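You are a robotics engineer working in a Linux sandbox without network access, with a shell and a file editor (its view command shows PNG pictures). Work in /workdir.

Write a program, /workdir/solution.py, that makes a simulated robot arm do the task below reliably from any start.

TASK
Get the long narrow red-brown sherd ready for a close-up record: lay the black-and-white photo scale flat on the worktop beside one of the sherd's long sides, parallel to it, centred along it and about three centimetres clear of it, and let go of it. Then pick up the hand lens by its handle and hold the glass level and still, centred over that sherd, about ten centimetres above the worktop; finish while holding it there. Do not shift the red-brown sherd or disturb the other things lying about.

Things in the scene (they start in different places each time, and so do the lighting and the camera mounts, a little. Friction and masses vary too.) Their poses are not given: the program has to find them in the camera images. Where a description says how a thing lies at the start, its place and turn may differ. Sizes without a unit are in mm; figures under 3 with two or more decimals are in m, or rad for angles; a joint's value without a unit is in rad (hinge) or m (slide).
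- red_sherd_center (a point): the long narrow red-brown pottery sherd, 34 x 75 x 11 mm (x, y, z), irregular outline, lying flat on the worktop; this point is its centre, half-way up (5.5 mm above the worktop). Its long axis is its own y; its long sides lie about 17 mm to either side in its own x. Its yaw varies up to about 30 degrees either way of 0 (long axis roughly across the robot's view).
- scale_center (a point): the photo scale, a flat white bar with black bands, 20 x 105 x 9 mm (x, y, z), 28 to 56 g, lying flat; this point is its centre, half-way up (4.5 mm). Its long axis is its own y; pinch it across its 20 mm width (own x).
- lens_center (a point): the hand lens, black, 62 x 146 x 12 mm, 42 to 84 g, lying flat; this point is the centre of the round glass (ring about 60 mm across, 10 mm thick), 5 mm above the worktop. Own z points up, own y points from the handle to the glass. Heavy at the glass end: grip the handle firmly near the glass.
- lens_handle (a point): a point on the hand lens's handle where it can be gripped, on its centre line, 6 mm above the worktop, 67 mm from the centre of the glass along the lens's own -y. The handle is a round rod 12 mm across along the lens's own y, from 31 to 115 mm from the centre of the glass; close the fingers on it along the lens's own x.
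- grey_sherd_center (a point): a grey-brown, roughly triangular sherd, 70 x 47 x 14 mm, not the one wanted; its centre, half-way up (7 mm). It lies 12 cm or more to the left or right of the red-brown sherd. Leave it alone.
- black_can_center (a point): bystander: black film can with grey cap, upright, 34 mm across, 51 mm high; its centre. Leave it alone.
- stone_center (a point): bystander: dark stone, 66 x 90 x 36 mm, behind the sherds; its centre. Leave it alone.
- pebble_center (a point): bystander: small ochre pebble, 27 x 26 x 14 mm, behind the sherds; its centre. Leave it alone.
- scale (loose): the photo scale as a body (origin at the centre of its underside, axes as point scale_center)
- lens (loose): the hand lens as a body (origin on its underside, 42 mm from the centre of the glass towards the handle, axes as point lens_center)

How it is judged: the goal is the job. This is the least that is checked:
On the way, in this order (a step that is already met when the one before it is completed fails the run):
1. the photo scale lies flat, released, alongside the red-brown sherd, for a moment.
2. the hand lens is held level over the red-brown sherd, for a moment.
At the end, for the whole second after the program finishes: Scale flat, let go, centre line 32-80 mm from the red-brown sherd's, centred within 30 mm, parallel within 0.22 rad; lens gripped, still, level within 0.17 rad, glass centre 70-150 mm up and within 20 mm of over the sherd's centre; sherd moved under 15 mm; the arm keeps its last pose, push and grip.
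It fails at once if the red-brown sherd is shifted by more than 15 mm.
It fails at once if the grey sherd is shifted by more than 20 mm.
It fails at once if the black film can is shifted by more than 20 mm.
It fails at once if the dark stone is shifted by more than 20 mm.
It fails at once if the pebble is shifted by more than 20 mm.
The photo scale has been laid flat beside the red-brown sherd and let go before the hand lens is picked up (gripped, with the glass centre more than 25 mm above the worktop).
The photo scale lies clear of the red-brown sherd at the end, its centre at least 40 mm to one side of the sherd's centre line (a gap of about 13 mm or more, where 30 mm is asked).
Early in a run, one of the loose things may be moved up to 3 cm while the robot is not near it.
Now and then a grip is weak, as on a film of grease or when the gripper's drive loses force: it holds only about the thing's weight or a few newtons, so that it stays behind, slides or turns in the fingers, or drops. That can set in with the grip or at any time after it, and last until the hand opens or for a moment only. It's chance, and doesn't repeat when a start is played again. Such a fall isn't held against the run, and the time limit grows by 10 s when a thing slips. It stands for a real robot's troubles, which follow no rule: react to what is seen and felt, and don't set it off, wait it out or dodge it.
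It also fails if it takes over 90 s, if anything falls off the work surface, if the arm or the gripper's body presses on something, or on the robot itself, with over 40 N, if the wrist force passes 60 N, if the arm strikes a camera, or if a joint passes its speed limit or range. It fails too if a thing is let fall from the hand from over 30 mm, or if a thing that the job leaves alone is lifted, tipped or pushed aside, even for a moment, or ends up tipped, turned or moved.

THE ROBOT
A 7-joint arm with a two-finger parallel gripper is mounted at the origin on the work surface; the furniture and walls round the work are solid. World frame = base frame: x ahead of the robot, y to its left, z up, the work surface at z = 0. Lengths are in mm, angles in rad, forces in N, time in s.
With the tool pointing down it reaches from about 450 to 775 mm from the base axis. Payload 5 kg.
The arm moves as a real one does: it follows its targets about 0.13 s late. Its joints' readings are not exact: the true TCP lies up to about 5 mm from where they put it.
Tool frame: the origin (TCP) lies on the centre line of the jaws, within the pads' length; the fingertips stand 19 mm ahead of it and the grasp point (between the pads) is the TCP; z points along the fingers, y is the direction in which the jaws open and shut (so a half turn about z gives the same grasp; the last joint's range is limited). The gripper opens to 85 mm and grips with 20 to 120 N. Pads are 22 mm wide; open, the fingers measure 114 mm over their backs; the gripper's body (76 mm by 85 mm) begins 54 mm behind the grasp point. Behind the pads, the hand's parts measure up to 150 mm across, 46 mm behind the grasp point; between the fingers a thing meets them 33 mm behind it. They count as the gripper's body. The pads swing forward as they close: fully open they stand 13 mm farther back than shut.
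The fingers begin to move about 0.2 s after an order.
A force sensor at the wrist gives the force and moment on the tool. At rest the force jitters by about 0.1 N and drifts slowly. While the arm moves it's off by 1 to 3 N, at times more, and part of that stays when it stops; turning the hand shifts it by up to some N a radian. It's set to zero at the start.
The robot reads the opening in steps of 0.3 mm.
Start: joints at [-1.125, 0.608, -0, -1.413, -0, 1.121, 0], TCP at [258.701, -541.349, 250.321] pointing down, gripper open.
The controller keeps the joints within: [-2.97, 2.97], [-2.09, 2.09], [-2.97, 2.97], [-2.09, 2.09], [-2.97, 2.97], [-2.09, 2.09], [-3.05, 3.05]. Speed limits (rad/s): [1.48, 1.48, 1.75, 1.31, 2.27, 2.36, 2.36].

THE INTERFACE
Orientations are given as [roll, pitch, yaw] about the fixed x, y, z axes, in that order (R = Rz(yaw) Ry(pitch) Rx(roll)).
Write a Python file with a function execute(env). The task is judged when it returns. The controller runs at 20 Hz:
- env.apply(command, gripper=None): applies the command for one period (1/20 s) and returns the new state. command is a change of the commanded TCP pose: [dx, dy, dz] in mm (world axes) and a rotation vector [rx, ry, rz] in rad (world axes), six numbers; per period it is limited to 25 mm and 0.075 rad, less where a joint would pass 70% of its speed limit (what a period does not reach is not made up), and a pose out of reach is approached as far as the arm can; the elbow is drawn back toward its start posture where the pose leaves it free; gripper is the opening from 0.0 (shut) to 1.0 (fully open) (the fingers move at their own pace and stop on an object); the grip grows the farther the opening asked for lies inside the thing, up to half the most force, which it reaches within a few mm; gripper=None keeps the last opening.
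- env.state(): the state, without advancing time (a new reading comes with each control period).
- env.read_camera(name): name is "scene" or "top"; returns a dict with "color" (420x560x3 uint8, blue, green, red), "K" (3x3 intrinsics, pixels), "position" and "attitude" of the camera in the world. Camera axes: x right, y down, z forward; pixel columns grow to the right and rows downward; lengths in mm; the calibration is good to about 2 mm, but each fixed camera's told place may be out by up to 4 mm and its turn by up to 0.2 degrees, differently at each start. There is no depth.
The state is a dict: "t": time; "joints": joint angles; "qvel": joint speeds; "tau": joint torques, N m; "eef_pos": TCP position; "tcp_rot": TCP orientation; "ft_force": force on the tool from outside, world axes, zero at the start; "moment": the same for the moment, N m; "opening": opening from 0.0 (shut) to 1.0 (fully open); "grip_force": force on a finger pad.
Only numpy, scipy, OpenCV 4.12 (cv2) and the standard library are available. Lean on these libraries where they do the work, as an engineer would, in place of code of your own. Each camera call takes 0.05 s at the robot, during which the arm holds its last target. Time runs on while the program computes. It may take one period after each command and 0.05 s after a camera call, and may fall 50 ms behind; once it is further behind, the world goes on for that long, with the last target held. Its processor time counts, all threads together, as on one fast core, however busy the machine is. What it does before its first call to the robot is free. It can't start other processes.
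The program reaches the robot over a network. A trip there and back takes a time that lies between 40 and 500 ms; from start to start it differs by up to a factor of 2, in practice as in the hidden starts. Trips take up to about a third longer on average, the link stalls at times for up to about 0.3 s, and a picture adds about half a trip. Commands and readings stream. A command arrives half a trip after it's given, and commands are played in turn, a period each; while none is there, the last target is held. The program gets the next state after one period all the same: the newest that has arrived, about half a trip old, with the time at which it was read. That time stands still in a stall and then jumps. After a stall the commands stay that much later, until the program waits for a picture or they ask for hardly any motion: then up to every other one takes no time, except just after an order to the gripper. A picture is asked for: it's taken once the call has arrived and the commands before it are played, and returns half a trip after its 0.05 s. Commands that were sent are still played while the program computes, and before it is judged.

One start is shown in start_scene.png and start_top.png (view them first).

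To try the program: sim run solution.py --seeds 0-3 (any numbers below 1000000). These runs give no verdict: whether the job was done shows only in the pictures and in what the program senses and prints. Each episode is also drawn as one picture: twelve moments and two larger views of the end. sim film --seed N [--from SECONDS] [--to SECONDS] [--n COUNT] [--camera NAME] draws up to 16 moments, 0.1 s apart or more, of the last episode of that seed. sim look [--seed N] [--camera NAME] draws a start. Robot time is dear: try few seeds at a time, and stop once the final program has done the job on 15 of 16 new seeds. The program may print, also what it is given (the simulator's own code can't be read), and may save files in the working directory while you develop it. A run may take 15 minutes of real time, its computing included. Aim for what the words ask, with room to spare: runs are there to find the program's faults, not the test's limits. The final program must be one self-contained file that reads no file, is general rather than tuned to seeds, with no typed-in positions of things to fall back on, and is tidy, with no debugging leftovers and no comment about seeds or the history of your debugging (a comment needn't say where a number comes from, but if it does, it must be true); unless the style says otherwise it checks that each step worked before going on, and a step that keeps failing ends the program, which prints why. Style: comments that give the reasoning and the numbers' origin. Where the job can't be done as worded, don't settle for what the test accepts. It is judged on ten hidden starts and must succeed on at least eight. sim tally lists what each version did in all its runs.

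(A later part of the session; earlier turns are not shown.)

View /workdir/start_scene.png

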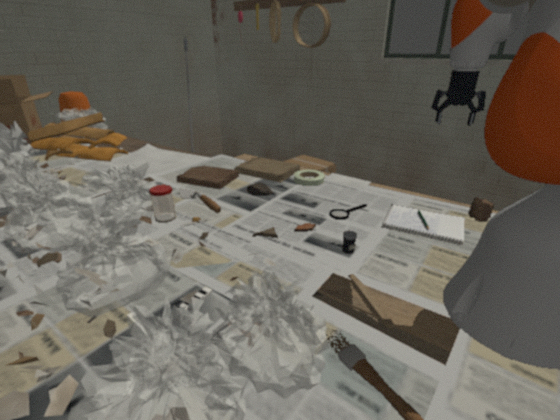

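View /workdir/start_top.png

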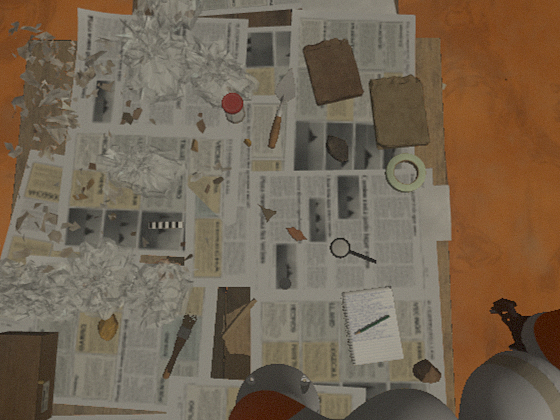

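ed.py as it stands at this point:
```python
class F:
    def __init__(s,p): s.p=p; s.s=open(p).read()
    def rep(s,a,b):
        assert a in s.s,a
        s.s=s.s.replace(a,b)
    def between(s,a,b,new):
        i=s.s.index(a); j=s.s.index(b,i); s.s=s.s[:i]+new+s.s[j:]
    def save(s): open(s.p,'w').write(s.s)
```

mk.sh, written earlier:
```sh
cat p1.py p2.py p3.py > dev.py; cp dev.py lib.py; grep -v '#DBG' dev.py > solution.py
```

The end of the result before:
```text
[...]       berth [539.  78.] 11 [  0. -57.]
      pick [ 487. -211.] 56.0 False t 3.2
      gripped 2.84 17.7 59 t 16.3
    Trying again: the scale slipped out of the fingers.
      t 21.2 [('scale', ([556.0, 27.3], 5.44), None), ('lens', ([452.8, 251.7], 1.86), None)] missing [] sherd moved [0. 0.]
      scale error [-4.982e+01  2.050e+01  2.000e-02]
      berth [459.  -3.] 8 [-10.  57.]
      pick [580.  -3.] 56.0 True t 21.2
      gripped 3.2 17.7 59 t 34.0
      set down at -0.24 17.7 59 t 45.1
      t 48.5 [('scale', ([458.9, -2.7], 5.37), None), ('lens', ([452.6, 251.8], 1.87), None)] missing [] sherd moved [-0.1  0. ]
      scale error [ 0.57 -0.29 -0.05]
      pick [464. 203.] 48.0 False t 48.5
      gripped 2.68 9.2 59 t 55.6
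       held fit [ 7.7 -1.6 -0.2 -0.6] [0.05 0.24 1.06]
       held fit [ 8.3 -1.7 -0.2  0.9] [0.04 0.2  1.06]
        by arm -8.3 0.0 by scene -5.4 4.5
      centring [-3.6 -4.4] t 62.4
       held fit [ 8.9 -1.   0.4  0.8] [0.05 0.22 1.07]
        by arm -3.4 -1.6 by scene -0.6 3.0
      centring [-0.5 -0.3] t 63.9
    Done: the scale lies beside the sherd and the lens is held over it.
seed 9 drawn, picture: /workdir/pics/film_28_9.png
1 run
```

```bash
cd /workdir; sim film --seed 8 --from 65 --to 75 --n 12
```

View /workdir/pics/film_28_9.png

```text
picture: /workdir/pics/part_1_8.png
```

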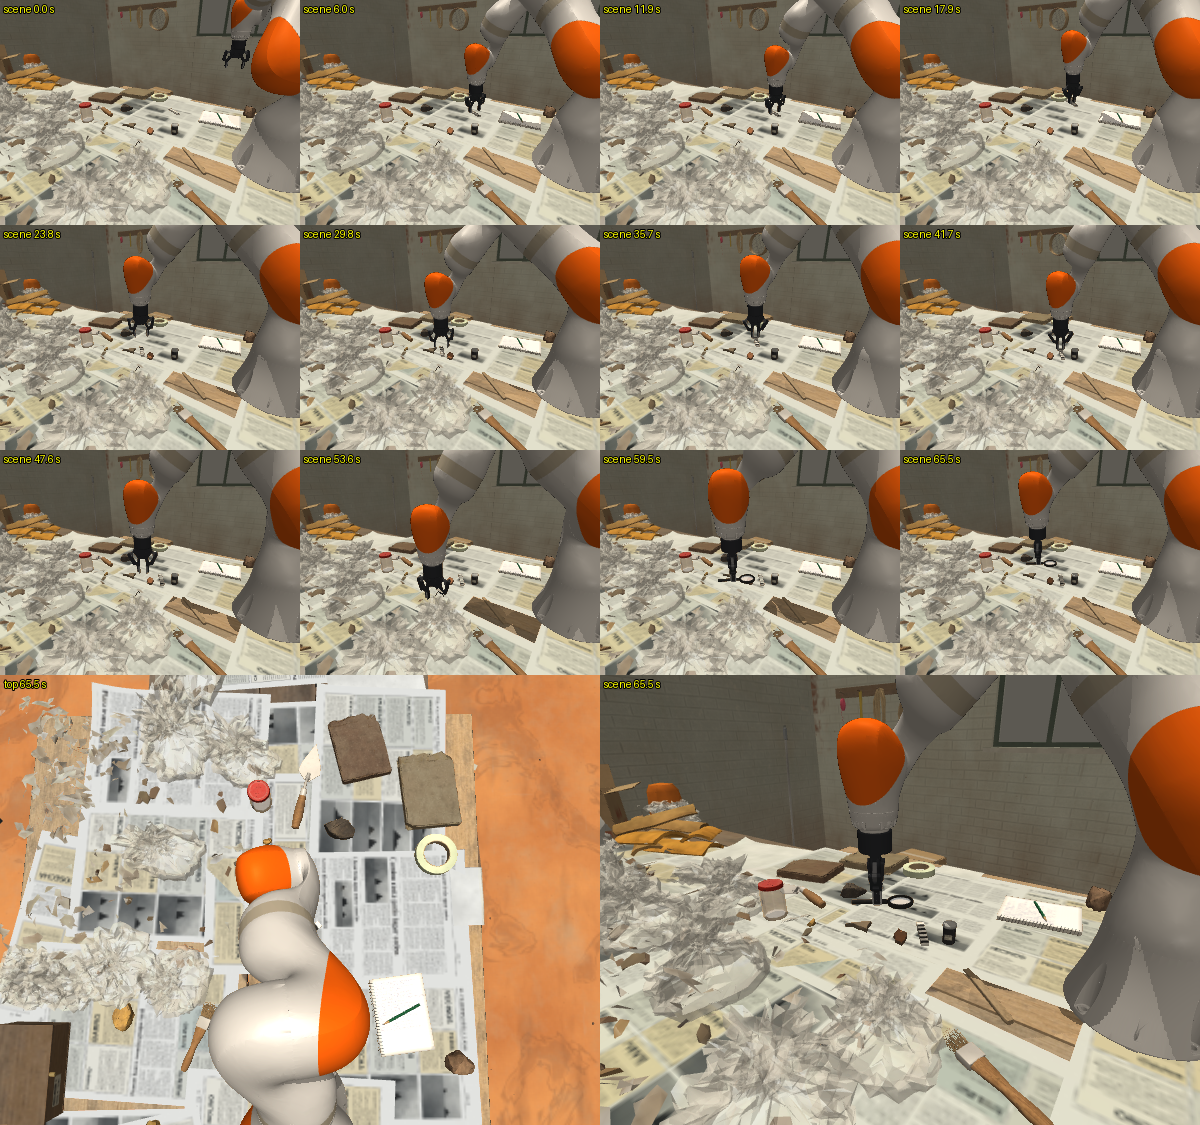

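View /workdir/pics/part_1_8.png

```bash
cd /workdir; sed -n '/^# -* the job/,$p' solution.py
```

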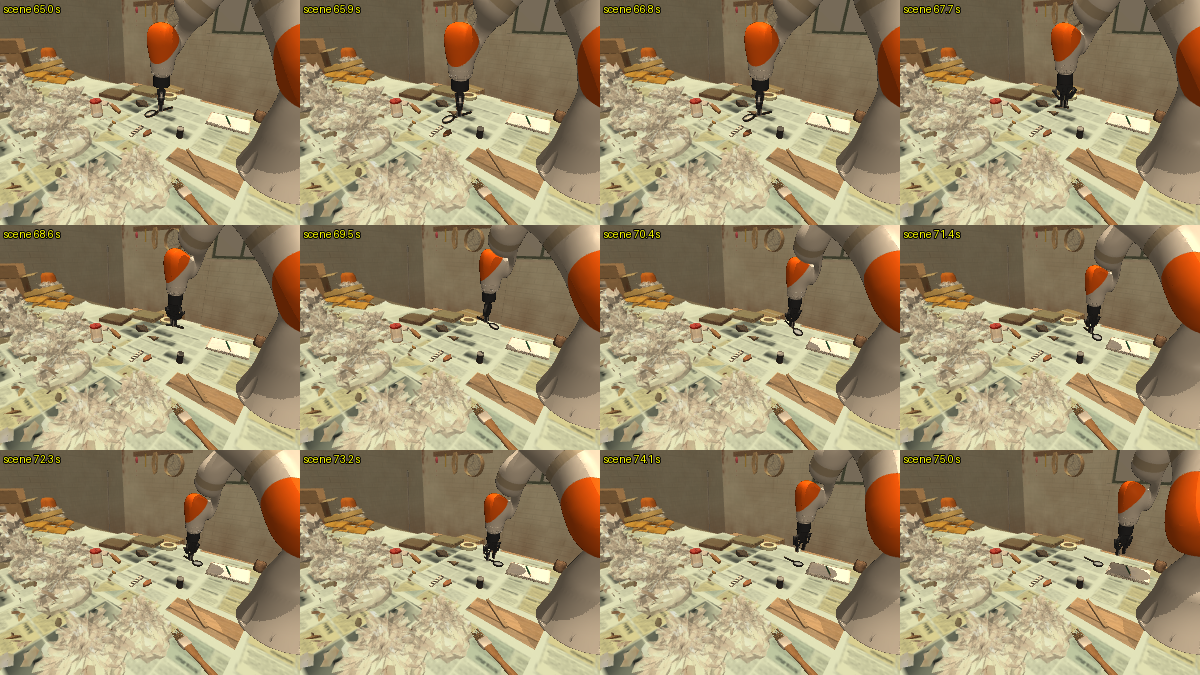

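```text
# ---------------------------------------------------------------- the job

TRAVEL_HEIGHT = 90.0  # TCP height at which fingertips and scale clear the film can by 15 mm
TIP_CLEARANCE = 0.8  # under the shut fingertips, so that they grip low but do not scrape
LENS_REACH = 50.0  # glass centre to grip: the ring, half a pad and 8 mm for error
RELEASE_OPENING = SCALE_WIDTH + 6  # small, as one finger stands between scale and sherd
FIRM_GRIP = 20.0  # a sound grip reads nearly 60 N
ATTEMPTS = 5


class Mishap(Exception):
    """One try at a step went wrong in a way that a fresh look and a new grip may mend."""


class NothingThere(Mishap):
    """The jaws shut on nothing."""


def outline(length, width, centre=0.0):
    """Points filling a rectangle, as (along, across)."""
    return lattice(centre + np.linspace(-length / 2, length / 2, int(length / 4) + 2),
                   np.linspace(-width / 2, width / 2, int(width / 4) + 2)).reshape(-1, 2)


def finger_outline(opening, centre=0.0):
    """The patch the fingers come down on: 22 mm pads, (114 - 85) mm wider than the opening."""
    return outline(22, opening + 29, centre)


def gap_between(points, others):
    return distance.cdist(points, others).min()


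SCALE_OUTLINE = outline(SCALE_LENGTH, SCALE_WIDTH)
SHERD_OUTLINE = round_sherd(-np.inf, 1)
LENS_OUTLINE = np.vstack([circle(RING_RADIUS), outline(
    ROD_END - RING_RADIUS, ROD_WIDTH, -(ROD_END + RING_RADIUS) / 2)])
# The knuckles spread wider than the fingers; only the film can is tall enough to meet them.
KNUCKLE_OUTLINE = outline(40, 110)


def cells_away_from(points, margin):
    return KDTree(points).query(GRID, distance_upper_bound=margin)[0] > margin


class Item:
    """What is known of the scale or the lens."""

    def __init__(self, name, shape, find, find_piece):
        self.name, self.shape, self.find, self.find_piece = name, shape, find, find_piece
        self.pose = self.piece = None  # as in a Sighting
        self.tries = 0

    @property
    def points(self):
        return place(circle(50) if self.piece else self.shape, *self.pose)


class Job:
    def __init__(self, env):
        self.env = env
        self.arm = Arm(env)
        self.scale = Item("scale", SCALE_OUTLINE, find_scale, find_scale_piece)
        self.lens = Item("lens", LENS_OUTLINE, find_lens, find_lens_piece)
        self.worktop = None  # the z reading of the worktop, once it has been felt
        self.berth = None  # where the scale is meant to lie
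        self.aim = np.zeros(2)  # the arm's place for a point, less the top camera's
        self.aim_checked = False
        self.lens_home = None  # where the lens was first gripped: a safe place to put it down
        self.worth_trying = IN_REACH & (GRID_RADIUS > NEAREST + 3)  # where to seek pieces

        # The arm starts out to one side, so the first pictures show everything.
        self.parking = self.arm.goal
        top = View(env.read_camera("top"))
        self.backdrop = View(env.read_camera("scene"))
        self.eye = top.eye
        likeness, self.sherd = find_sherd(top, IN_REACH, SHERD_TOP - 1)
        if likeness < 0.45:
            raise Failure("the red-brown sherd is not to be seen")
        self.sherd_points = place(SHERD_OUTLINE, *self.sherd)
        for item in self.locate(top, [self.lens, self.scale], parked=True):
            raise Failure(f"the {item.name} is not to be seen")

        # Lens and sherd seen by one camera share its calibration error, so the scene camera's
        # place for the sherd is kept too, unless something hides part of it.  From the side
        # the red patch takes in some of the edge, which lowers its mean height.
        likeness, pose = find_sherd(self.backdrop, ~cells_away_from([self.sherd.xy], 25), 7.0)
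        whole = likeness > 0.5 and abs(wrap(pose.heading - self.sherd.heading, np.pi)) < 0.2
        self.sherd_in_scene = pose.xy if whole else None
        if whole:
            # The cameras' errors are independent.  Across its line of sight the scene camera
            # is about as good as the top one; along it, its error is some 2.5 times as large.
            across, depth = self.scene_axes()
            difference = pose.xy - self.sherd.xy
            self.aim = 0.5 * (difference @ across) * across + 0.15 * (difference @ depth) * depth

        # Leave out the sherd itself, and the colour fringes of black-and-white edges.
        own = np.vstack([self.sherd_points, self.scale.points, self.lens.points])
        elsewhere = cells_away_from(own, 7)
        self.can = find_can(self.backdrop)
        self.clutter, self.bystanders = (
            KDTree(np.vstack([GRID[mask & elsewhere], self.can + circle(CAN_RADIUS)]))
            for mask in find_brown_things(top))

    def run(self):
        """Look, then do whichever step the picture calls for, until the lens is held."""
        self.look([self.scale])
        while True:
            item = self.lens if self.scale_is_laid() else self.scale
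            item.tries += 1
            if item.tries > ATTEMPTS:
                raise Failure(f"the {item.name} is not in place after {ATTEMPTS} tries")
            # Work on the lens might knock the scale, so that is looked at again as well.
            watched = [item] if item is self.scale else [self.lens, self.scale]
            try:
                if item.piece:
                    self.uncover(item)
                    self.look(watched, margin=50)
                elif item is self.scale:
                    self.lay_scale()
                    self.look([self.lens, self.scale])
                    self.learn_aim()
                else:
                    self.present_lens()
                    return
            except Mishap as mishap:
                print(f"Trying again: {mishap}.")
                self.arm.move(z=max(TRAVEL_HEIGHT, self.arm.goal[2]))
                # A thing that slips may tumble, so look at more of the worktop round it.
                self.look(watched, margin=50)

    def others(self, item):
        """The points of the job's other two things."""
        return np.vstack([self.sherd_points,
                          (self.lens if item is self.scale else self.scale).points])

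    # ---- looking

    def locate(self, top, wanted, parked):
        """Update the scale and the lens from a top picture.  Returns the wanted ones not seen."""
        clear = np.zeros(IN_REACH.shape)
        clear[IN_REACH] = clear_of_arm(GRID[IN_REACH], self.arm.goal, self.eye)
        missing, taken = [], [self.sherd_points]
        for item in (self.lens, self.scale):
            seen = item.find(top, clear > 0)
            # The black hand can pass for part of either thing, so stay off its outline.
            if seen and clear_of_arm(place(item.shape, *seen.pose),
                                     self.arm.goal, self.eye).min() > 0:
                item.pose, item.piece = seen
                taken.append(item.points)
            elif item in wanted:
                missing.append(item)
            elif item.pose:
                taken.append(item.points)
        # A thing seen whole before is more likely behind the arm than under paper.
        for item in [item for item in missing if parked or item.piece]:
            seen = item.find_piece(
                top, self.worth_trying & (clear > 15) & cells_away_from(np.vstack(taken), 35))
            if seen:
                item.pose, item.piece = seen
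                missing.remove(item)
        return missing

    def look(self, items, margin=12):
        """Find the items afresh, standing as near the first as the top camera allows.

        Looking from close by, just before the grip, also catches a thing that was moved.
        If one is not seen the arm stands farther off, and at last goes back to its start."""
        arm = self.arm
        points = np.vstack([item.points[::4] for item in items])
        spots = items[0].pose.xy + np.vstack([circle(r, 24) for r in range(0, 600, 25)])
        radii = np.linalg.norm(spots, axis=1)
        spots = spots[(radii > NEAREST + 20) & (radii < FARTHEST - 30) & (spots[:, 0] > 200)]
        for least in (margin, margin + 70):
            spot = next((spot for spot in at_height(spots, TRAVEL_HEIGHT)
                         if clear_of_arm(points, spot, self.eye).min() > least), None)
            if spot is not None:
                arm.move(spot[:2], spot[2], arm.yaws_for(spot, items[0].pose.heading)[0])
                arm.settle()
                if not self.locate(View(self.env.read_camera("top")), items, parked=False):
                    return
        arm.move(self.parking[:2], self.parking[2])
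        arm.settle()
        for item in self.locate(View(self.env.read_camera("top")), items, parked=True):
            raise Failure(f"the {item.name} is not to be seen any more")

    # ---- handling

    def room(self, shape, pose, others):
        """The least distance from an outline, and the hand over it, to what it must not touch.

        Coming within 4 mm of a known thing takes it steeply below zero, down to -20.  Lying
        on clutter, which may well be flat, takes it only a little below."""
        points = place(shape, *pose)
        known = min(self.bystanders.query(points)[0].min(), gap_between(points, others),
                    gap_between(place(KNUCKLE_OUTLINE, *pose), [self.can]) - CAN_RADIUS)
        clutter = self.clutter.query(points)[0]
        return min(known - 5 * max(4 - known, 0), clutter.min() - 10 * np.mean(clutter < CELL))

    def choose_grip(self, item, width, stations):
        """Where along a thing to grip and how wide to open: (station, opening, cramped).

        The first station is the best one.  The jaws would like 18 mm on each side of the
        thing, more than the camera's and the arm's errors together.  Narrower than 11 mm is
        considered only once a set-down has shown how large those errors are."""
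        options = []
        for station in stations:
            pose = Flat(place([station, 0], *item.pose), item.pose.heading)
            if not NEAREST < np.hypot(*pose.xy) < FARTHEST:
                continue
            for slack in (18, 14, 11, 8, 5) if self.aim_checked else (18, 14, 11):
                fingers = finger_outline(width + 2 * slack)
                if gap_between(place(fingers, *pose), self.sherd_points) < 3:
                    continue
                room = self.room(fingers, pose, self.others(item))
                worth = min(room, 8) + 0.4 * slack - 0.2 * abs(station - stations[0])
                options.append((worth, station, width + 2 * slack, slack < 14 or room < 4))
        if not options:
            raise Failure(f"the {item.name} is out of reach, or too near the sherd to grip")
        return max(options)[1:]

    def pick(self, xy, yaw, width, opening, cramped, beside=None):
        """Feel for the worktop with open jaws round a thing, then pinch it as low as possible.
        Given `beside`, the jaws come down there and slide over to the thing."""
        arm = self.arm
        arm.hold(opening)
        arm.move(xy if beside is None else beside, TRAVEL_HEIGHT, yaw)
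        arm.set_jaws(opening)
        # Until the worktop has been felt, its height is as uncertain as the TCP's (5 mm).
        highest = 5.5 if self.worktop is None else self.worktop + 2
        # Where a finger might land on something, creep from above the thing's top.
        start = highest + (SCALE_TOP + 1 if cramped or self.worktop is None else 0.5)
        lead = fingertip_lead(opening)
        arm.move(z=start + lead, speed=150)
        touch = arm.feel_down(lead - 7)
        if touch is None:
            raise Failure("the fingertips do not find the worktop")
        if touch - lead > highest + 1:
            raise Mishap("a fingertip came down on something")
        self.worktop = touch - lead
        if beside is not None:
            arm.move(z=touch + 3)
            arm.move(xy, yaw=yaw, speed=60)
        arm.move(z=self.worktop + fingertip_lead(width) + TIP_CLEARANCE)
        arm.set_jaws(0)
        mishap = None
        if self.lost(width):
            mishap = NothingThere("the jaws shut on nothing")
        elif arm.opening > width + 4 or arm.state["grip_force"] < FIRM_GRIP:
            mishap = Mishap(f"unsound grip ({arm.opening:.0f} mm, {arm.state['grip_force']:.0f} N)")
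        if mishap:
            arm.set_jaws(opening)
            raise mishap

    def lost(self, width):
        """Whether the jaws have shut past a thing.  Under load they read 3 mm under its width."""
        return self.arm.opening < width - 8

    def carry(self, item, width, xy=None, z=None, yaw=None, speed=250.0):
        """Move a gripped thing, passing wide of the others in case it slips."""
        arm = self.arm
        bulge = 0.0 if xy is None else self.choose_route(xy)
        arm.move(xy, z, yaw, speed, bulge, abort=lambda: self.lost(width))
        if self.lost(width):
            self.dropped(item)

    def dropped(self, item):
        """Note where to look for a thing that has left the hand, and give up this try."""
        item.pose = item.pose._replace(xy=np.array(self.arm.state["eef_pos"][:2]))
        raise Mishap(f"the {item.name} slipped out of the fingers")

    def choose_route(self, end):
        """How far to bow a swing outward to keep a 60 mm half-length off the other things."""
        def cost(bulge):
            path = sweep(self.arm.goal[:2], end, bulge, np.linspace(0, 1, 30))
            radii = np.linalg.norm(path, axis=1)
            if bulge and (radii.min() < NEAREST or radii.max() > FARTHEST - 30):
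                return np.inf
            flat = np.minimum(self.clutter.query(path)[0],
                              np.linalg.norm(path - self.sherd.xy, axis=1) - SHERD_HALF_WIDTH)
            # A drooping lens reaches 81 mm from the grip and hangs lower than the can's top.
            tall = np.linalg.norm(path - self.can, axis=1) - CAN_RADIUS
            return (np.maximum(60 - flat, 0).mean() + 3 * np.maximum(90 - tall, 0).mean()
                    + 0.03 * abs(bulge))

        longest = np.linalg.norm(end - self.arm.goal[:2]) / 2
        return min((b for b in range(-120, 121, 20) if abs(b) <= longest), key=cost)

    def uncover(self, item):
        """Take a thing by the piece that shows and draw it out from under the paper."""
        arm = self.arm
        xy, heading = item.pose.xy + self.aim, item.pose.heading
        # The open part of the worktop is the middle of the arm's reach.
        inward = bearing([(NEAREST + FARTHEST) / 2, 0] - xy)
        beside = None
        if item.piece == "band":
            width, extent = SCALE_WIDTH, outline(2 * SCALE_LENGTH - 20, 50)
        elif item.piece == "rod":
            width, extent = ROD_WIDTH, outline(2 * ROD_END, 2 * RING_RADIUS)
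        else:
            # The handle lies hidden somewhere round the ring.  Sliding in from the open side,
            # a finger can only nudge it, not land on it; each new try comes from a new angle.
            width = 2 * RING_RADIUS - 2
            extent = np.vstack([circle(r) for r in np.linspace(RING_RADIUS, ROD_END, 4)])
            heading = (heading if item.piece == "arc" else inward) + 0.6 * wrap(item.tries - 1, 3)
            beside = xy + 40 * unit(heading)
        opening = min(width + 36, FULL_OPENING)

        def cost(move):
            end = xy + move[0] * unit(inward + move[1])
            if not NEAREST + 40 < np.hypot(*end) < FARTHEST - 70:
                return np.inf
            room = self.room(extent, Flat(end, heading), self.others(item))
            return -min(room, 15) + 10 * abs(move[1]) + 0.15 * abs(move[0] - 130)

        way, turn = min(product((130, 100, 70), np.linspace(-0.9, 0.9, 7)), key=cost)
        end = xy + way * unit(inward + turn)
        yaw = arm.yaws_for(xy, heading)[0]
        try:
            self.pick(xy, yaw, width, opening, True, beside)
        except NothingThere:
            # It was only print or a scrap, so seek the thing elsewhere.
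            self.worth_trying &= cells_away_from([item.pose.xy], 15)
            raise
        # 3 mm up clears the worktop; the hidden end may trail on it without harm.
        low = arm.goal[2]
        arm.move(z=low + 3)
        arm.move(end, yaw=np.clip(yaw, bearing(end) - MOST_TWIST, bearing(end) + MOST_TWIST),
                 speed=120)
        arm.move(z=low + 1.5)
        arm.settle()
        arm.set_jaws(min(width + 14, FULL_OPENING))
        arm.move(z=TRAVEL_HEIGHT, speed=150)
        item.pose = item.pose._replace(xy=end)

    # ---- the scale

    def choose_berth(self, station):
        """The side of the sherd with more room.  Gap and centring give way only if both
        sides leave less than 12 mm, which is what the aim may be out by."""
        shape = np.vstack([SCALE_OUTLINE, finger_outline(RELEASE_OPENING, station),
                           finger_outline(RELEASE_OPENING, -station)])
        # The fingers will need room round the lens's handle afterwards.
        lens = np.vstack([self.lens.points,
                          place(finger_outline(40, -LENS_REACH), *self.lens.pose)])
        options = []
        for side, gap, along in product((1, -1), GAP + np.array([0, -4, 4]), (0, -5, 5, -10, 10)):
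            across = side * (SHERD_HALF_WIDTH + gap + SCALE_WIDTH / 2)
            pose = Flat(place([along, across], *self.sherd), self.sherd.heading)
            if NEAREST < np.hypot(*pose.xy) < FARTHEST:
                room = self.room(shape, pose, lens)
                options.append((min(room, 12) + 0.05 * min(room, 50)
                                - 0.6 * abs(gap - GAP) - 0.4 * abs(along), room, pose))
        _, room, pose = max(options, key=lambda option: option[0], default=(0, 0, None))
        if pose is None or room < -10:
            raise Failure("there is no room for the scale on either side of the sherd")
        return pose

    def scale_error(self):
        """How the scale lies off its berth: (along, across, turn)."""
        offset, heading = self.scale.pose.xy - self.berth.xy, self.berth.heading
        return (offset @ unit(heading), offset @ unit(heading + np.pi / 2),
                wrap(self.scale.pose.heading - heading, np.pi))

    def scale_is_laid(self):
        """Whether the scale lies as asked: its gap right to a centimetre, and to 5 degrees."""
        if self.berth is None or self.scale.piece:
            return False
        along, across, turn = self.scale_error()
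        return abs(along) < 14 and abs(across) < 10 and abs(turn) < 0.09

    def learn_aim(self):
        """The jaws centre the scale, so its sideways error is that between arm and camera."""
        _, across, _ = self.scale_error()
        if abs(across) < 15:  # calibration cannot account for more
            self.aim = self.aim - across * unit(self.berth.heading + np.pi / 2)
            self.aim_checked = True

    def lay_scale(self):
        arm = self.arm
        station, opening, cramped = self.choose_grip(
            self.scale, SCALE_WIDTH, (0, -10, 10, -20, 20, -30, 30, -40, 40))
        self.berth = self.choose_berth(station)
        grip = place([station, 0], *self.scale.pose) + self.aim
        self.pick(grip, arm.yaws_for(grip, self.scale.pose.heading)[0], SCALE_WIDTH, opening, cramped)
        low = arm.goal[2]

        # Either end may point either way, so take the smaller turn.
        yaw = arm.yaws_for(self.berth.xy, self.berth.heading)[0]
        heading = self.scale.pose.heading + yaw - arm.yaw
        self.carry(self.scale, SCALE_WIDTH, z=TRAVEL_HEIGHT, speed=150)
        self.carry(self.scale, SCALE_WIDTH, self.berth.xy + station * unit(heading) + self.aim, yaw=yaw)
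        # It may have slid down the pads by nearly its thickness, and with a poor aim a finger
        # could meet the sherd, so creep from above both.
        self.carry(self.scale, SCALE_WIDTH, z=low + SHERD_TOP + 1, speed=120)
        touch = arm.feel_down(low - 4)
        if touch and touch > low + SCALE_TOP - 1:
            # Too early for the scale itself: step away from the sherd and try once more.
            outward = self.berth.xy - self.sherd.xy
            shift = 8 * outward / np.linalg.norm(outward)
            self.aim = self.aim + shift
            arm.move(z=touch + 2)
            arm.move(arm.goal[:2] + shift, yaw=yaw, speed=40)
            touch = arm.feel_down(low - 4)
        if touch is None:
            raise Failure("the scale does not meet the worktop")
        arm.set_jaws(RELEASE_OPENING)
        if arm.opening < SCALE_WIDTH + 3:
            raise Failure("the jaws do not open to let go of the scale")
        arm.move(z=TRAVEL_HEIGHT, speed=150)
        self.scale.pose = self.berth

    # ---- the lens

    def side_on(self, xy):
        """A heading square to the scene camera's line of sight, in which droop shows best."""
        return bearing(xy - self.backdrop.eye[:2]) + np.pi / 2

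    def scene_axes(self):
        """Unit vectors across and along the scene camera's line of sight to the sherd."""
        return unit(self.side_on(self.sherd.xy) - np.array([0, np.pi / 2])).T

    def choose_turns(self, grip, reach):
        """Tool yaws for the pick, the first check and the hold, with the least turning."""
        arm = self.arm
        options = []
        for pick_yaw, flip, skew in product(arm.yaws_for(grip, self.lens.pose.heading), (0, np.pi),
                                            (0, -0.3, 0.3, -0.6, 0.6)):
            heading = self.side_on(self.sherd.xy) + flip + skew
            hand = self.sherd.xy - reach * unit(heading)
            # Leave some reach for the centring that follows.
            if not NEAREST + 10 < np.hypot(*hand) < FARTHEST - 10:
                continue
            # Should the lens fall, it had better not land on the scale.
            over_scale = gap_between(place(LENS_OUTLINE, self.sherd.xy, heading),
                                     self.scale.points) < 10
            for yaw in arm.yaws_for(hand, heading - self.lens.pose.heading + pick_yaw, 2 * np.pi):
                wanted = yaw + wrap(self.side_on(grip) - heading, np.pi)
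                check_yaw = np.clip(wanted, bearing(grip) - MOST_TWIST, bearing(grip) + MOST_TWIST)
                cost = (0.5 * abs(pick_yaw - arm.yaw) + abs(check_yaw - pick_yaw)
                        + 6 * abs(skew) + 6 * abs(check_yaw - wanted) + 2 * over_scale)
                options.append((cost, pick_yaw, check_yaw, yaw))
        if not options:
            raise Failure("the arm cannot hold the lens over the sherd")
        return min(options)[1:]

    def present_lens(self):
        arm = self.arm
        station, opening, cramped = self.choose_grip(
            self.lens, ROD_WIDTH, -LENS_REACH - np.array([0, 8, 16, 24]))
        reach = -station
        grip = place([station, 0], *self.lens.pose) + self.aim
        pick_yaw, check_yaw, hold_yaw = self.choose_turns(grip, reach)
        self.pick(grip, pick_yaw, ROD_WIDTH, opening, cramped)
        low = arm.goal[2]
        heading_offset = self.lens.pose.heading - pick_yaw
        self.lens_home = self.lens_home or self.lens.pose

        def inspect():
            """The lens as it sits in the hand, or None if the picture does not show it."""
            arm.settle()
            scene = View(self.env.read_camera("scene"))
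            arm.hold()
            if self.lost(ROD_WIDTH):
                self.dropped(self.lens)
            rod = at_height(arm.goal[:2], arm.goal[2] - low + ROD_WIDTH / 2)
            held = find_held_lens(scene, self.backdrop, rod, arm.yaw + heading_offset, reach)
            # Level to about 5 degrees; roll is the less well seen of the two.
            if held and (abs(held.droop) > 0.09 or abs(held.roll) > 0.13):
                give_back(held.droop, f"the lens has turned in the fingers ({held.droop:.2f} rad)")
            if arm.state["grip_force"] < FIRM_GRIP:
                give_back(held.droop if held else 0.0, "the grip on the lens has gone weak")
            return held

        def give_back(droop, why):
            """Lay the lens down in its first place, ready for a new grip."""
            home = place([station, 0], *self.lens_home) + self.aim
            twist = wrap(self.lens_home.heading - heading_offset - bearing(home))
            yaw = bearing(home) + np.clip(twist, -MOST_TWIST, MOST_TWIST)
            self.carry(self.lens, ROD_WIDTH, home, yaw=yaw)
            self.lens.pose = self.lens_home
            # A drooping glass meets the worktop first.  Backing away while coming down lets
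            # it trail and swing level, where a straight push could jam it.
            lever = reach + RING_RADIUS
            ahead = home + 1.2 * (1 - np.cos(droop)) * lever * unit(yaw + heading_offset)
            ahead *= np.clip(np.hypot(*ahead), NEAREST, FARTHEST) / np.hypot(*ahead)
            above = min(low + abs(np.sin(droop)) * lever + 15, arm.goal[2])
            self.carry(self.lens, ROD_WIDTH, ahead, above, yaw)
            # The rod cannot have slid more than 5 mm down the pads without falling out.
            arm.move(home, low + 5, yaw, speed=40)
            arm.settle()
            arm.set_jaws(opening)
            raise Mishap(why)

        # Check the grip before the lens comes over the sherd, which it could fall on.
        self.carry(self.lens, ROD_WIDTH, z=low + HOLD_HEIGHT - RING_THICKNESS / 2, speed=150)
        self.carry(self.lens, ROD_WIDTH, yaw=check_yaw)
        inspect()

        hand = self.sherd.xy - reach * unit(hold_yaw + heading_offset) + self.aim
        for _ in range(ATTEMPTS):
            self.carry(self.lens, ROD_WIDTH, hand, yaw=hold_yaw)
            held = inspect() or inspect()
            if not held:
                give_back(0.8, "the lens cannot be made out in the hand")
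            error = self.centring_error(held.centre)
            if np.linalg.norm(error) < 3:
                return
            hand = hand - error
        give_back(held.droop, "the lens does not stay centred")

    def centring_error(self, glass):
        """How far the glass is from over the sherd, given its centre as the scene camera fits it.

        Across its line of sight that camera is the better judge.  Along it, the camera
        sees little, so there its word is averaged with that of the top camera and the arm."""
        across, depth = self.scene_axes()
        by_arm = glass[:2] - self.aim - self.sherd.xy
        if self.sherd_in_scene is None:
            return (glass[:2] - self.sherd.xy) @ across * across + by_arm @ depth * depth
        # The fit moves the glass up or down to match the picture.  Its height is known from
        # the arm, so follow the line of sight to that height instead.
        eye = self.backdrop.eye
        glass = eye + (glass - eye) * (HOLD_HEIGHT - eye[2]) / (glass[2] - eye[2])
        by_scene = glass[:2] - self.sherd_in_scene
        return by_scene @ across * across + (0.35 * by_scene + 0.65 * by_arm) @ depth * depth


def execute(env):
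    try:
        Job(env).run()
        print("Done: the scale lies beside the sherd and the lens is held over it.")
    except Failure as failure:
        print(f"Stopped: {failure}.")
```

```bash
cd /workdir; python3 - <<'E'
from ed import F
f=F('p3.py')
f.rep('''        spots = spots[(radii > NEAREST + 20) & (radii < FARTHEST - 30) & (spots[:, 0] > 200)]
''','''        # Swing no farther out than the start on one side.  On the other, 0.45 rad keeps the
        # arm's centre line over 250 mm from the scene camera.
        angles = bearing(spots.T)
        spots = spots[(radii > NEAREST + 20) & (radii < FARTHEST - 30)
                      & (angles > bearing(self.parking))
                      & (angles < bearing(self.backdrop.eye) - 0.45)]
''')
f.rep('''        for item in self.locate(top, [self.lens, self.scale], parked=True):
            raise Failure(f"the {item.name} is not to be seen")
''','''        self.locate(top, [self.lens, self.scale], parked=True)
''')
f.rep('''        for item in self.locate(View(self.env.read_camera("top")), items, parked=True):
            raise Failure(f"the {item.name} is not to be seen any more")
''','''        self.locate(View(self.env.read_camera("top")), items, parked=True)
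''')
f.rep('''"""Update the scale and the lens from a top picture.  Returns the wanted ones not seen."""''','''"""Update the scale and the lens from a top picture.  True if the wanted ones were seen.
        With the arm parked there is no better view to be had, so a miss is final."""''')
f.rep('''        return missing
''','''        if missing and parked:
            raise Failure(f"the {missing[0].name} is not to be seen")
        return not missing
''')
f.rep("if not self.locate(View","if self.locate(View")
f.rep('''        _, across, _ = self.scale_error()
        if abs(across) < 15:  # calibration cannot account for more''','''        _, across, turn = self.scale_error()
        if abs(across) < 15 and abs(turn) < 0.09:  # more than this is a slip, not calibration''')
f.rep('''        touch = arm.feel_down(low - 4)
        if touch and touch > low''','''        touch = arm.feel_down(low - 4)
        if self.lost(SCALE_WIDTH):
            self.dropped(self.scale)
        if touch and touch > low''')
f.rep("        self.pick(grip, arm.yaws_for(grip, self.scale.pose.heading)[0], SCALE_WIDTH, opening, cramped)","        yaw = arm.yaws_for(grip, self.scale.pose.heading)[0]\n        self.pick(grip, yaw, SCALE_WIDTH, opening, cramped)")
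f.rep("        self.carry(self.scale, SCALE_WIDTH, self.berth.xy + station * unit(heading) + self.aim, yaw=yaw)","        hand = self.berth.xy + station * unit(heading) + self.aim\n        self.carry(self.scale, SCALE_WIDTH, hand, yaw=yaw)")
f.rep("        heading = self.scale.pose.heading + yaw - arm.yaw\n        self.carry(self.scale, SCALE_WIDTH, z=TRAVEL_HEIGHT, speed=150)\n        hand = self.berth.xy + station * unit(heading) + self.aim\n","        heading = self.scale.pose.heading + yaw - arm.yaw\n        hand = self.berth.xy + station * unit(heading) + self.aim\n        self.carry(self.scale, SCALE_WIDTH, z=TRAVEL_HEIGHT, speed=150)\n")
f.rep("arm.move(arm.goal[:2] + shift, yaw=yaw, speed=40)","arm.move(hand + shift, yaw=yaw, speed=40)")
f.rep("self.carry(self.lens, ROD_WIDTH, ahead, above, yaw)","self.carry(self.lens, ROD_WIDTH, ahead, above, yaw, speed=120)")
f.rep('''                else:
                    self.present_lens()
                    return
''','''                else:
                    self.report(self.present_lens())
                    return
''')
f.rep('''    def others(self, item):''','''    def report(self, held):
        """Print the result as the cameras measured it."""
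        offset = self.scale.pose.xy - self.sherd.xy
        gap = abs(offset @ unit(self.sherd.heading + np.pi / 2)) - SHERD_HALF_WIDTH - SCALE_WIDTH / 2
        print(f"Done. Scale: {gap:.0f} mm clear of the sherd, "
              f"{abs(offset @ unit(self.sherd.heading)):.0f} mm off centre, "
              f"{abs(self.scale_error()[2]):.2f} rad off parallel. "
              f"Lens: {np.linalg.norm(self.centring_error(held.centre)):.0f} mm off centre, "
              f"{np.hypot(held.droop, held.roll):.2f} rad off level.")

    def others(self, item):''')
f.rep("        gap = abs(offset @ unit(self.sherd.heading + np.pi / 2)) - SHERD_HALF_WIDTH - SCALE_WIDTH / 2","        across = abs(offset @ unit(self.sherd.heading + np.pi / 2))\n        gap = across - SHERD_HALF_WIDTH - SCALE_WIDTH / 2")
f.rep('''< 3:
                return
''','''< 3:
                return held
''')
f.rep('''    def present_lens(self):
''','''    def present_lens(self):
        """Take the lens by its handle and hold it over the sherd.  Returns how it is Held."""
''')
f.rep('''    def lay_scale(self):
''','''    def lay_scale(self):
        """Pinch the scale, carry it to its berth, set it on the worktop and let go."""
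''')
f.rep('''        print("Done: the scale lies beside the sherd and the lens is held over it.")
''','')
f.rep('''        # Either end may point''','''        # Either end may point''')
f.rep('''                    self.uncover(item)
''','''                    print(f"Only part of the {item.name} shows; drawing it into the open.")
                    self.uncover(item)
''')
f.save()
E
sh mk.sh; awk 'length>100' solution.py; python3 -m pyflakes solution.py 2>&1 | head
h(){ (cat dev.py; sed "s/@MODE@/$2/" harness.py) > h$1.py; sim run h$1.py --seeds $1; }
h 10 "lens 5 14 11.3"
```

```text
SHERD_CORNERS = np.array([[-38, -2], [-12, 17], [-4, 14], [5, 16], [11, 12], [21, 9], [38, 0], [26, -8], [19, -16], [6, -14], [-3, -17], [-14, -14], [-24, -7]], np.float32)
seed 10: ran (45.71 s, 1.3 s of it while the program computed)
  peaks (forces smoothed over 0.04 s; joint_speed as a share of its limit): {'wrist_N': 29.93, 'joint_speed': 0.56}
  printed:
      t 0.0 [('scale', ([603.3, -201.8], 3.96), None), ('lens', ([544.6, 315.2], 1.93), None)] missing [] sherd moved [0. 0.]
    sherd [531.5  59.4] 1.18 [ 1.  -1.5] can [350. -56.]
      t 3.6 [('scale', ([610.2, -194.3], 0.81), None), ('lens', ([544.5, 315.1], 1.93), None)] missing [] sherd moved [-0.1 -0.2]
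      berth [479.  81.] 107 [-0. 57.]
      pick [ 610. -195.] 56.0 False t 3.6
      gripped 3.51 17.7 59 t 17.0
      set down at -0.61 17.7 61 t 28.7
      t 31.9 [('scale', ([474.4, 72.5], 4.33), None), ('lens', ([530.8, 325.4], 1.92), None)] missing [] sherd moved [-0.1 -0.1]
      scale error [-9.58  0.77  0.  ]
      pick [549. 278.] 48.0 False t 31.9
      gripped 3.36 9.2 59 t 38.2
       held fit [ 0.7  1.7  0.1 -0.4] [0.03 0.36 1.04]
       held fit [ 0.3  0.1 -0.7 -0.9] [0.03 0.33 1.05]
        by arm 0.3 -0.1 by scene 0.7 2.8
      centring [ 1.2 -0.3] t 44.2
        by arm 0.3 -0.1 by scene 0.7 2.8
    Done. Scale: 31 mm clear of the sherd, 10 mm off centre, 0.00 rad off parallel. Lens: 1 mm off centre, 0.02 rad off level.
seed 10 drawn, picture: /workdir/pics/film_29_10.png
1 run
```

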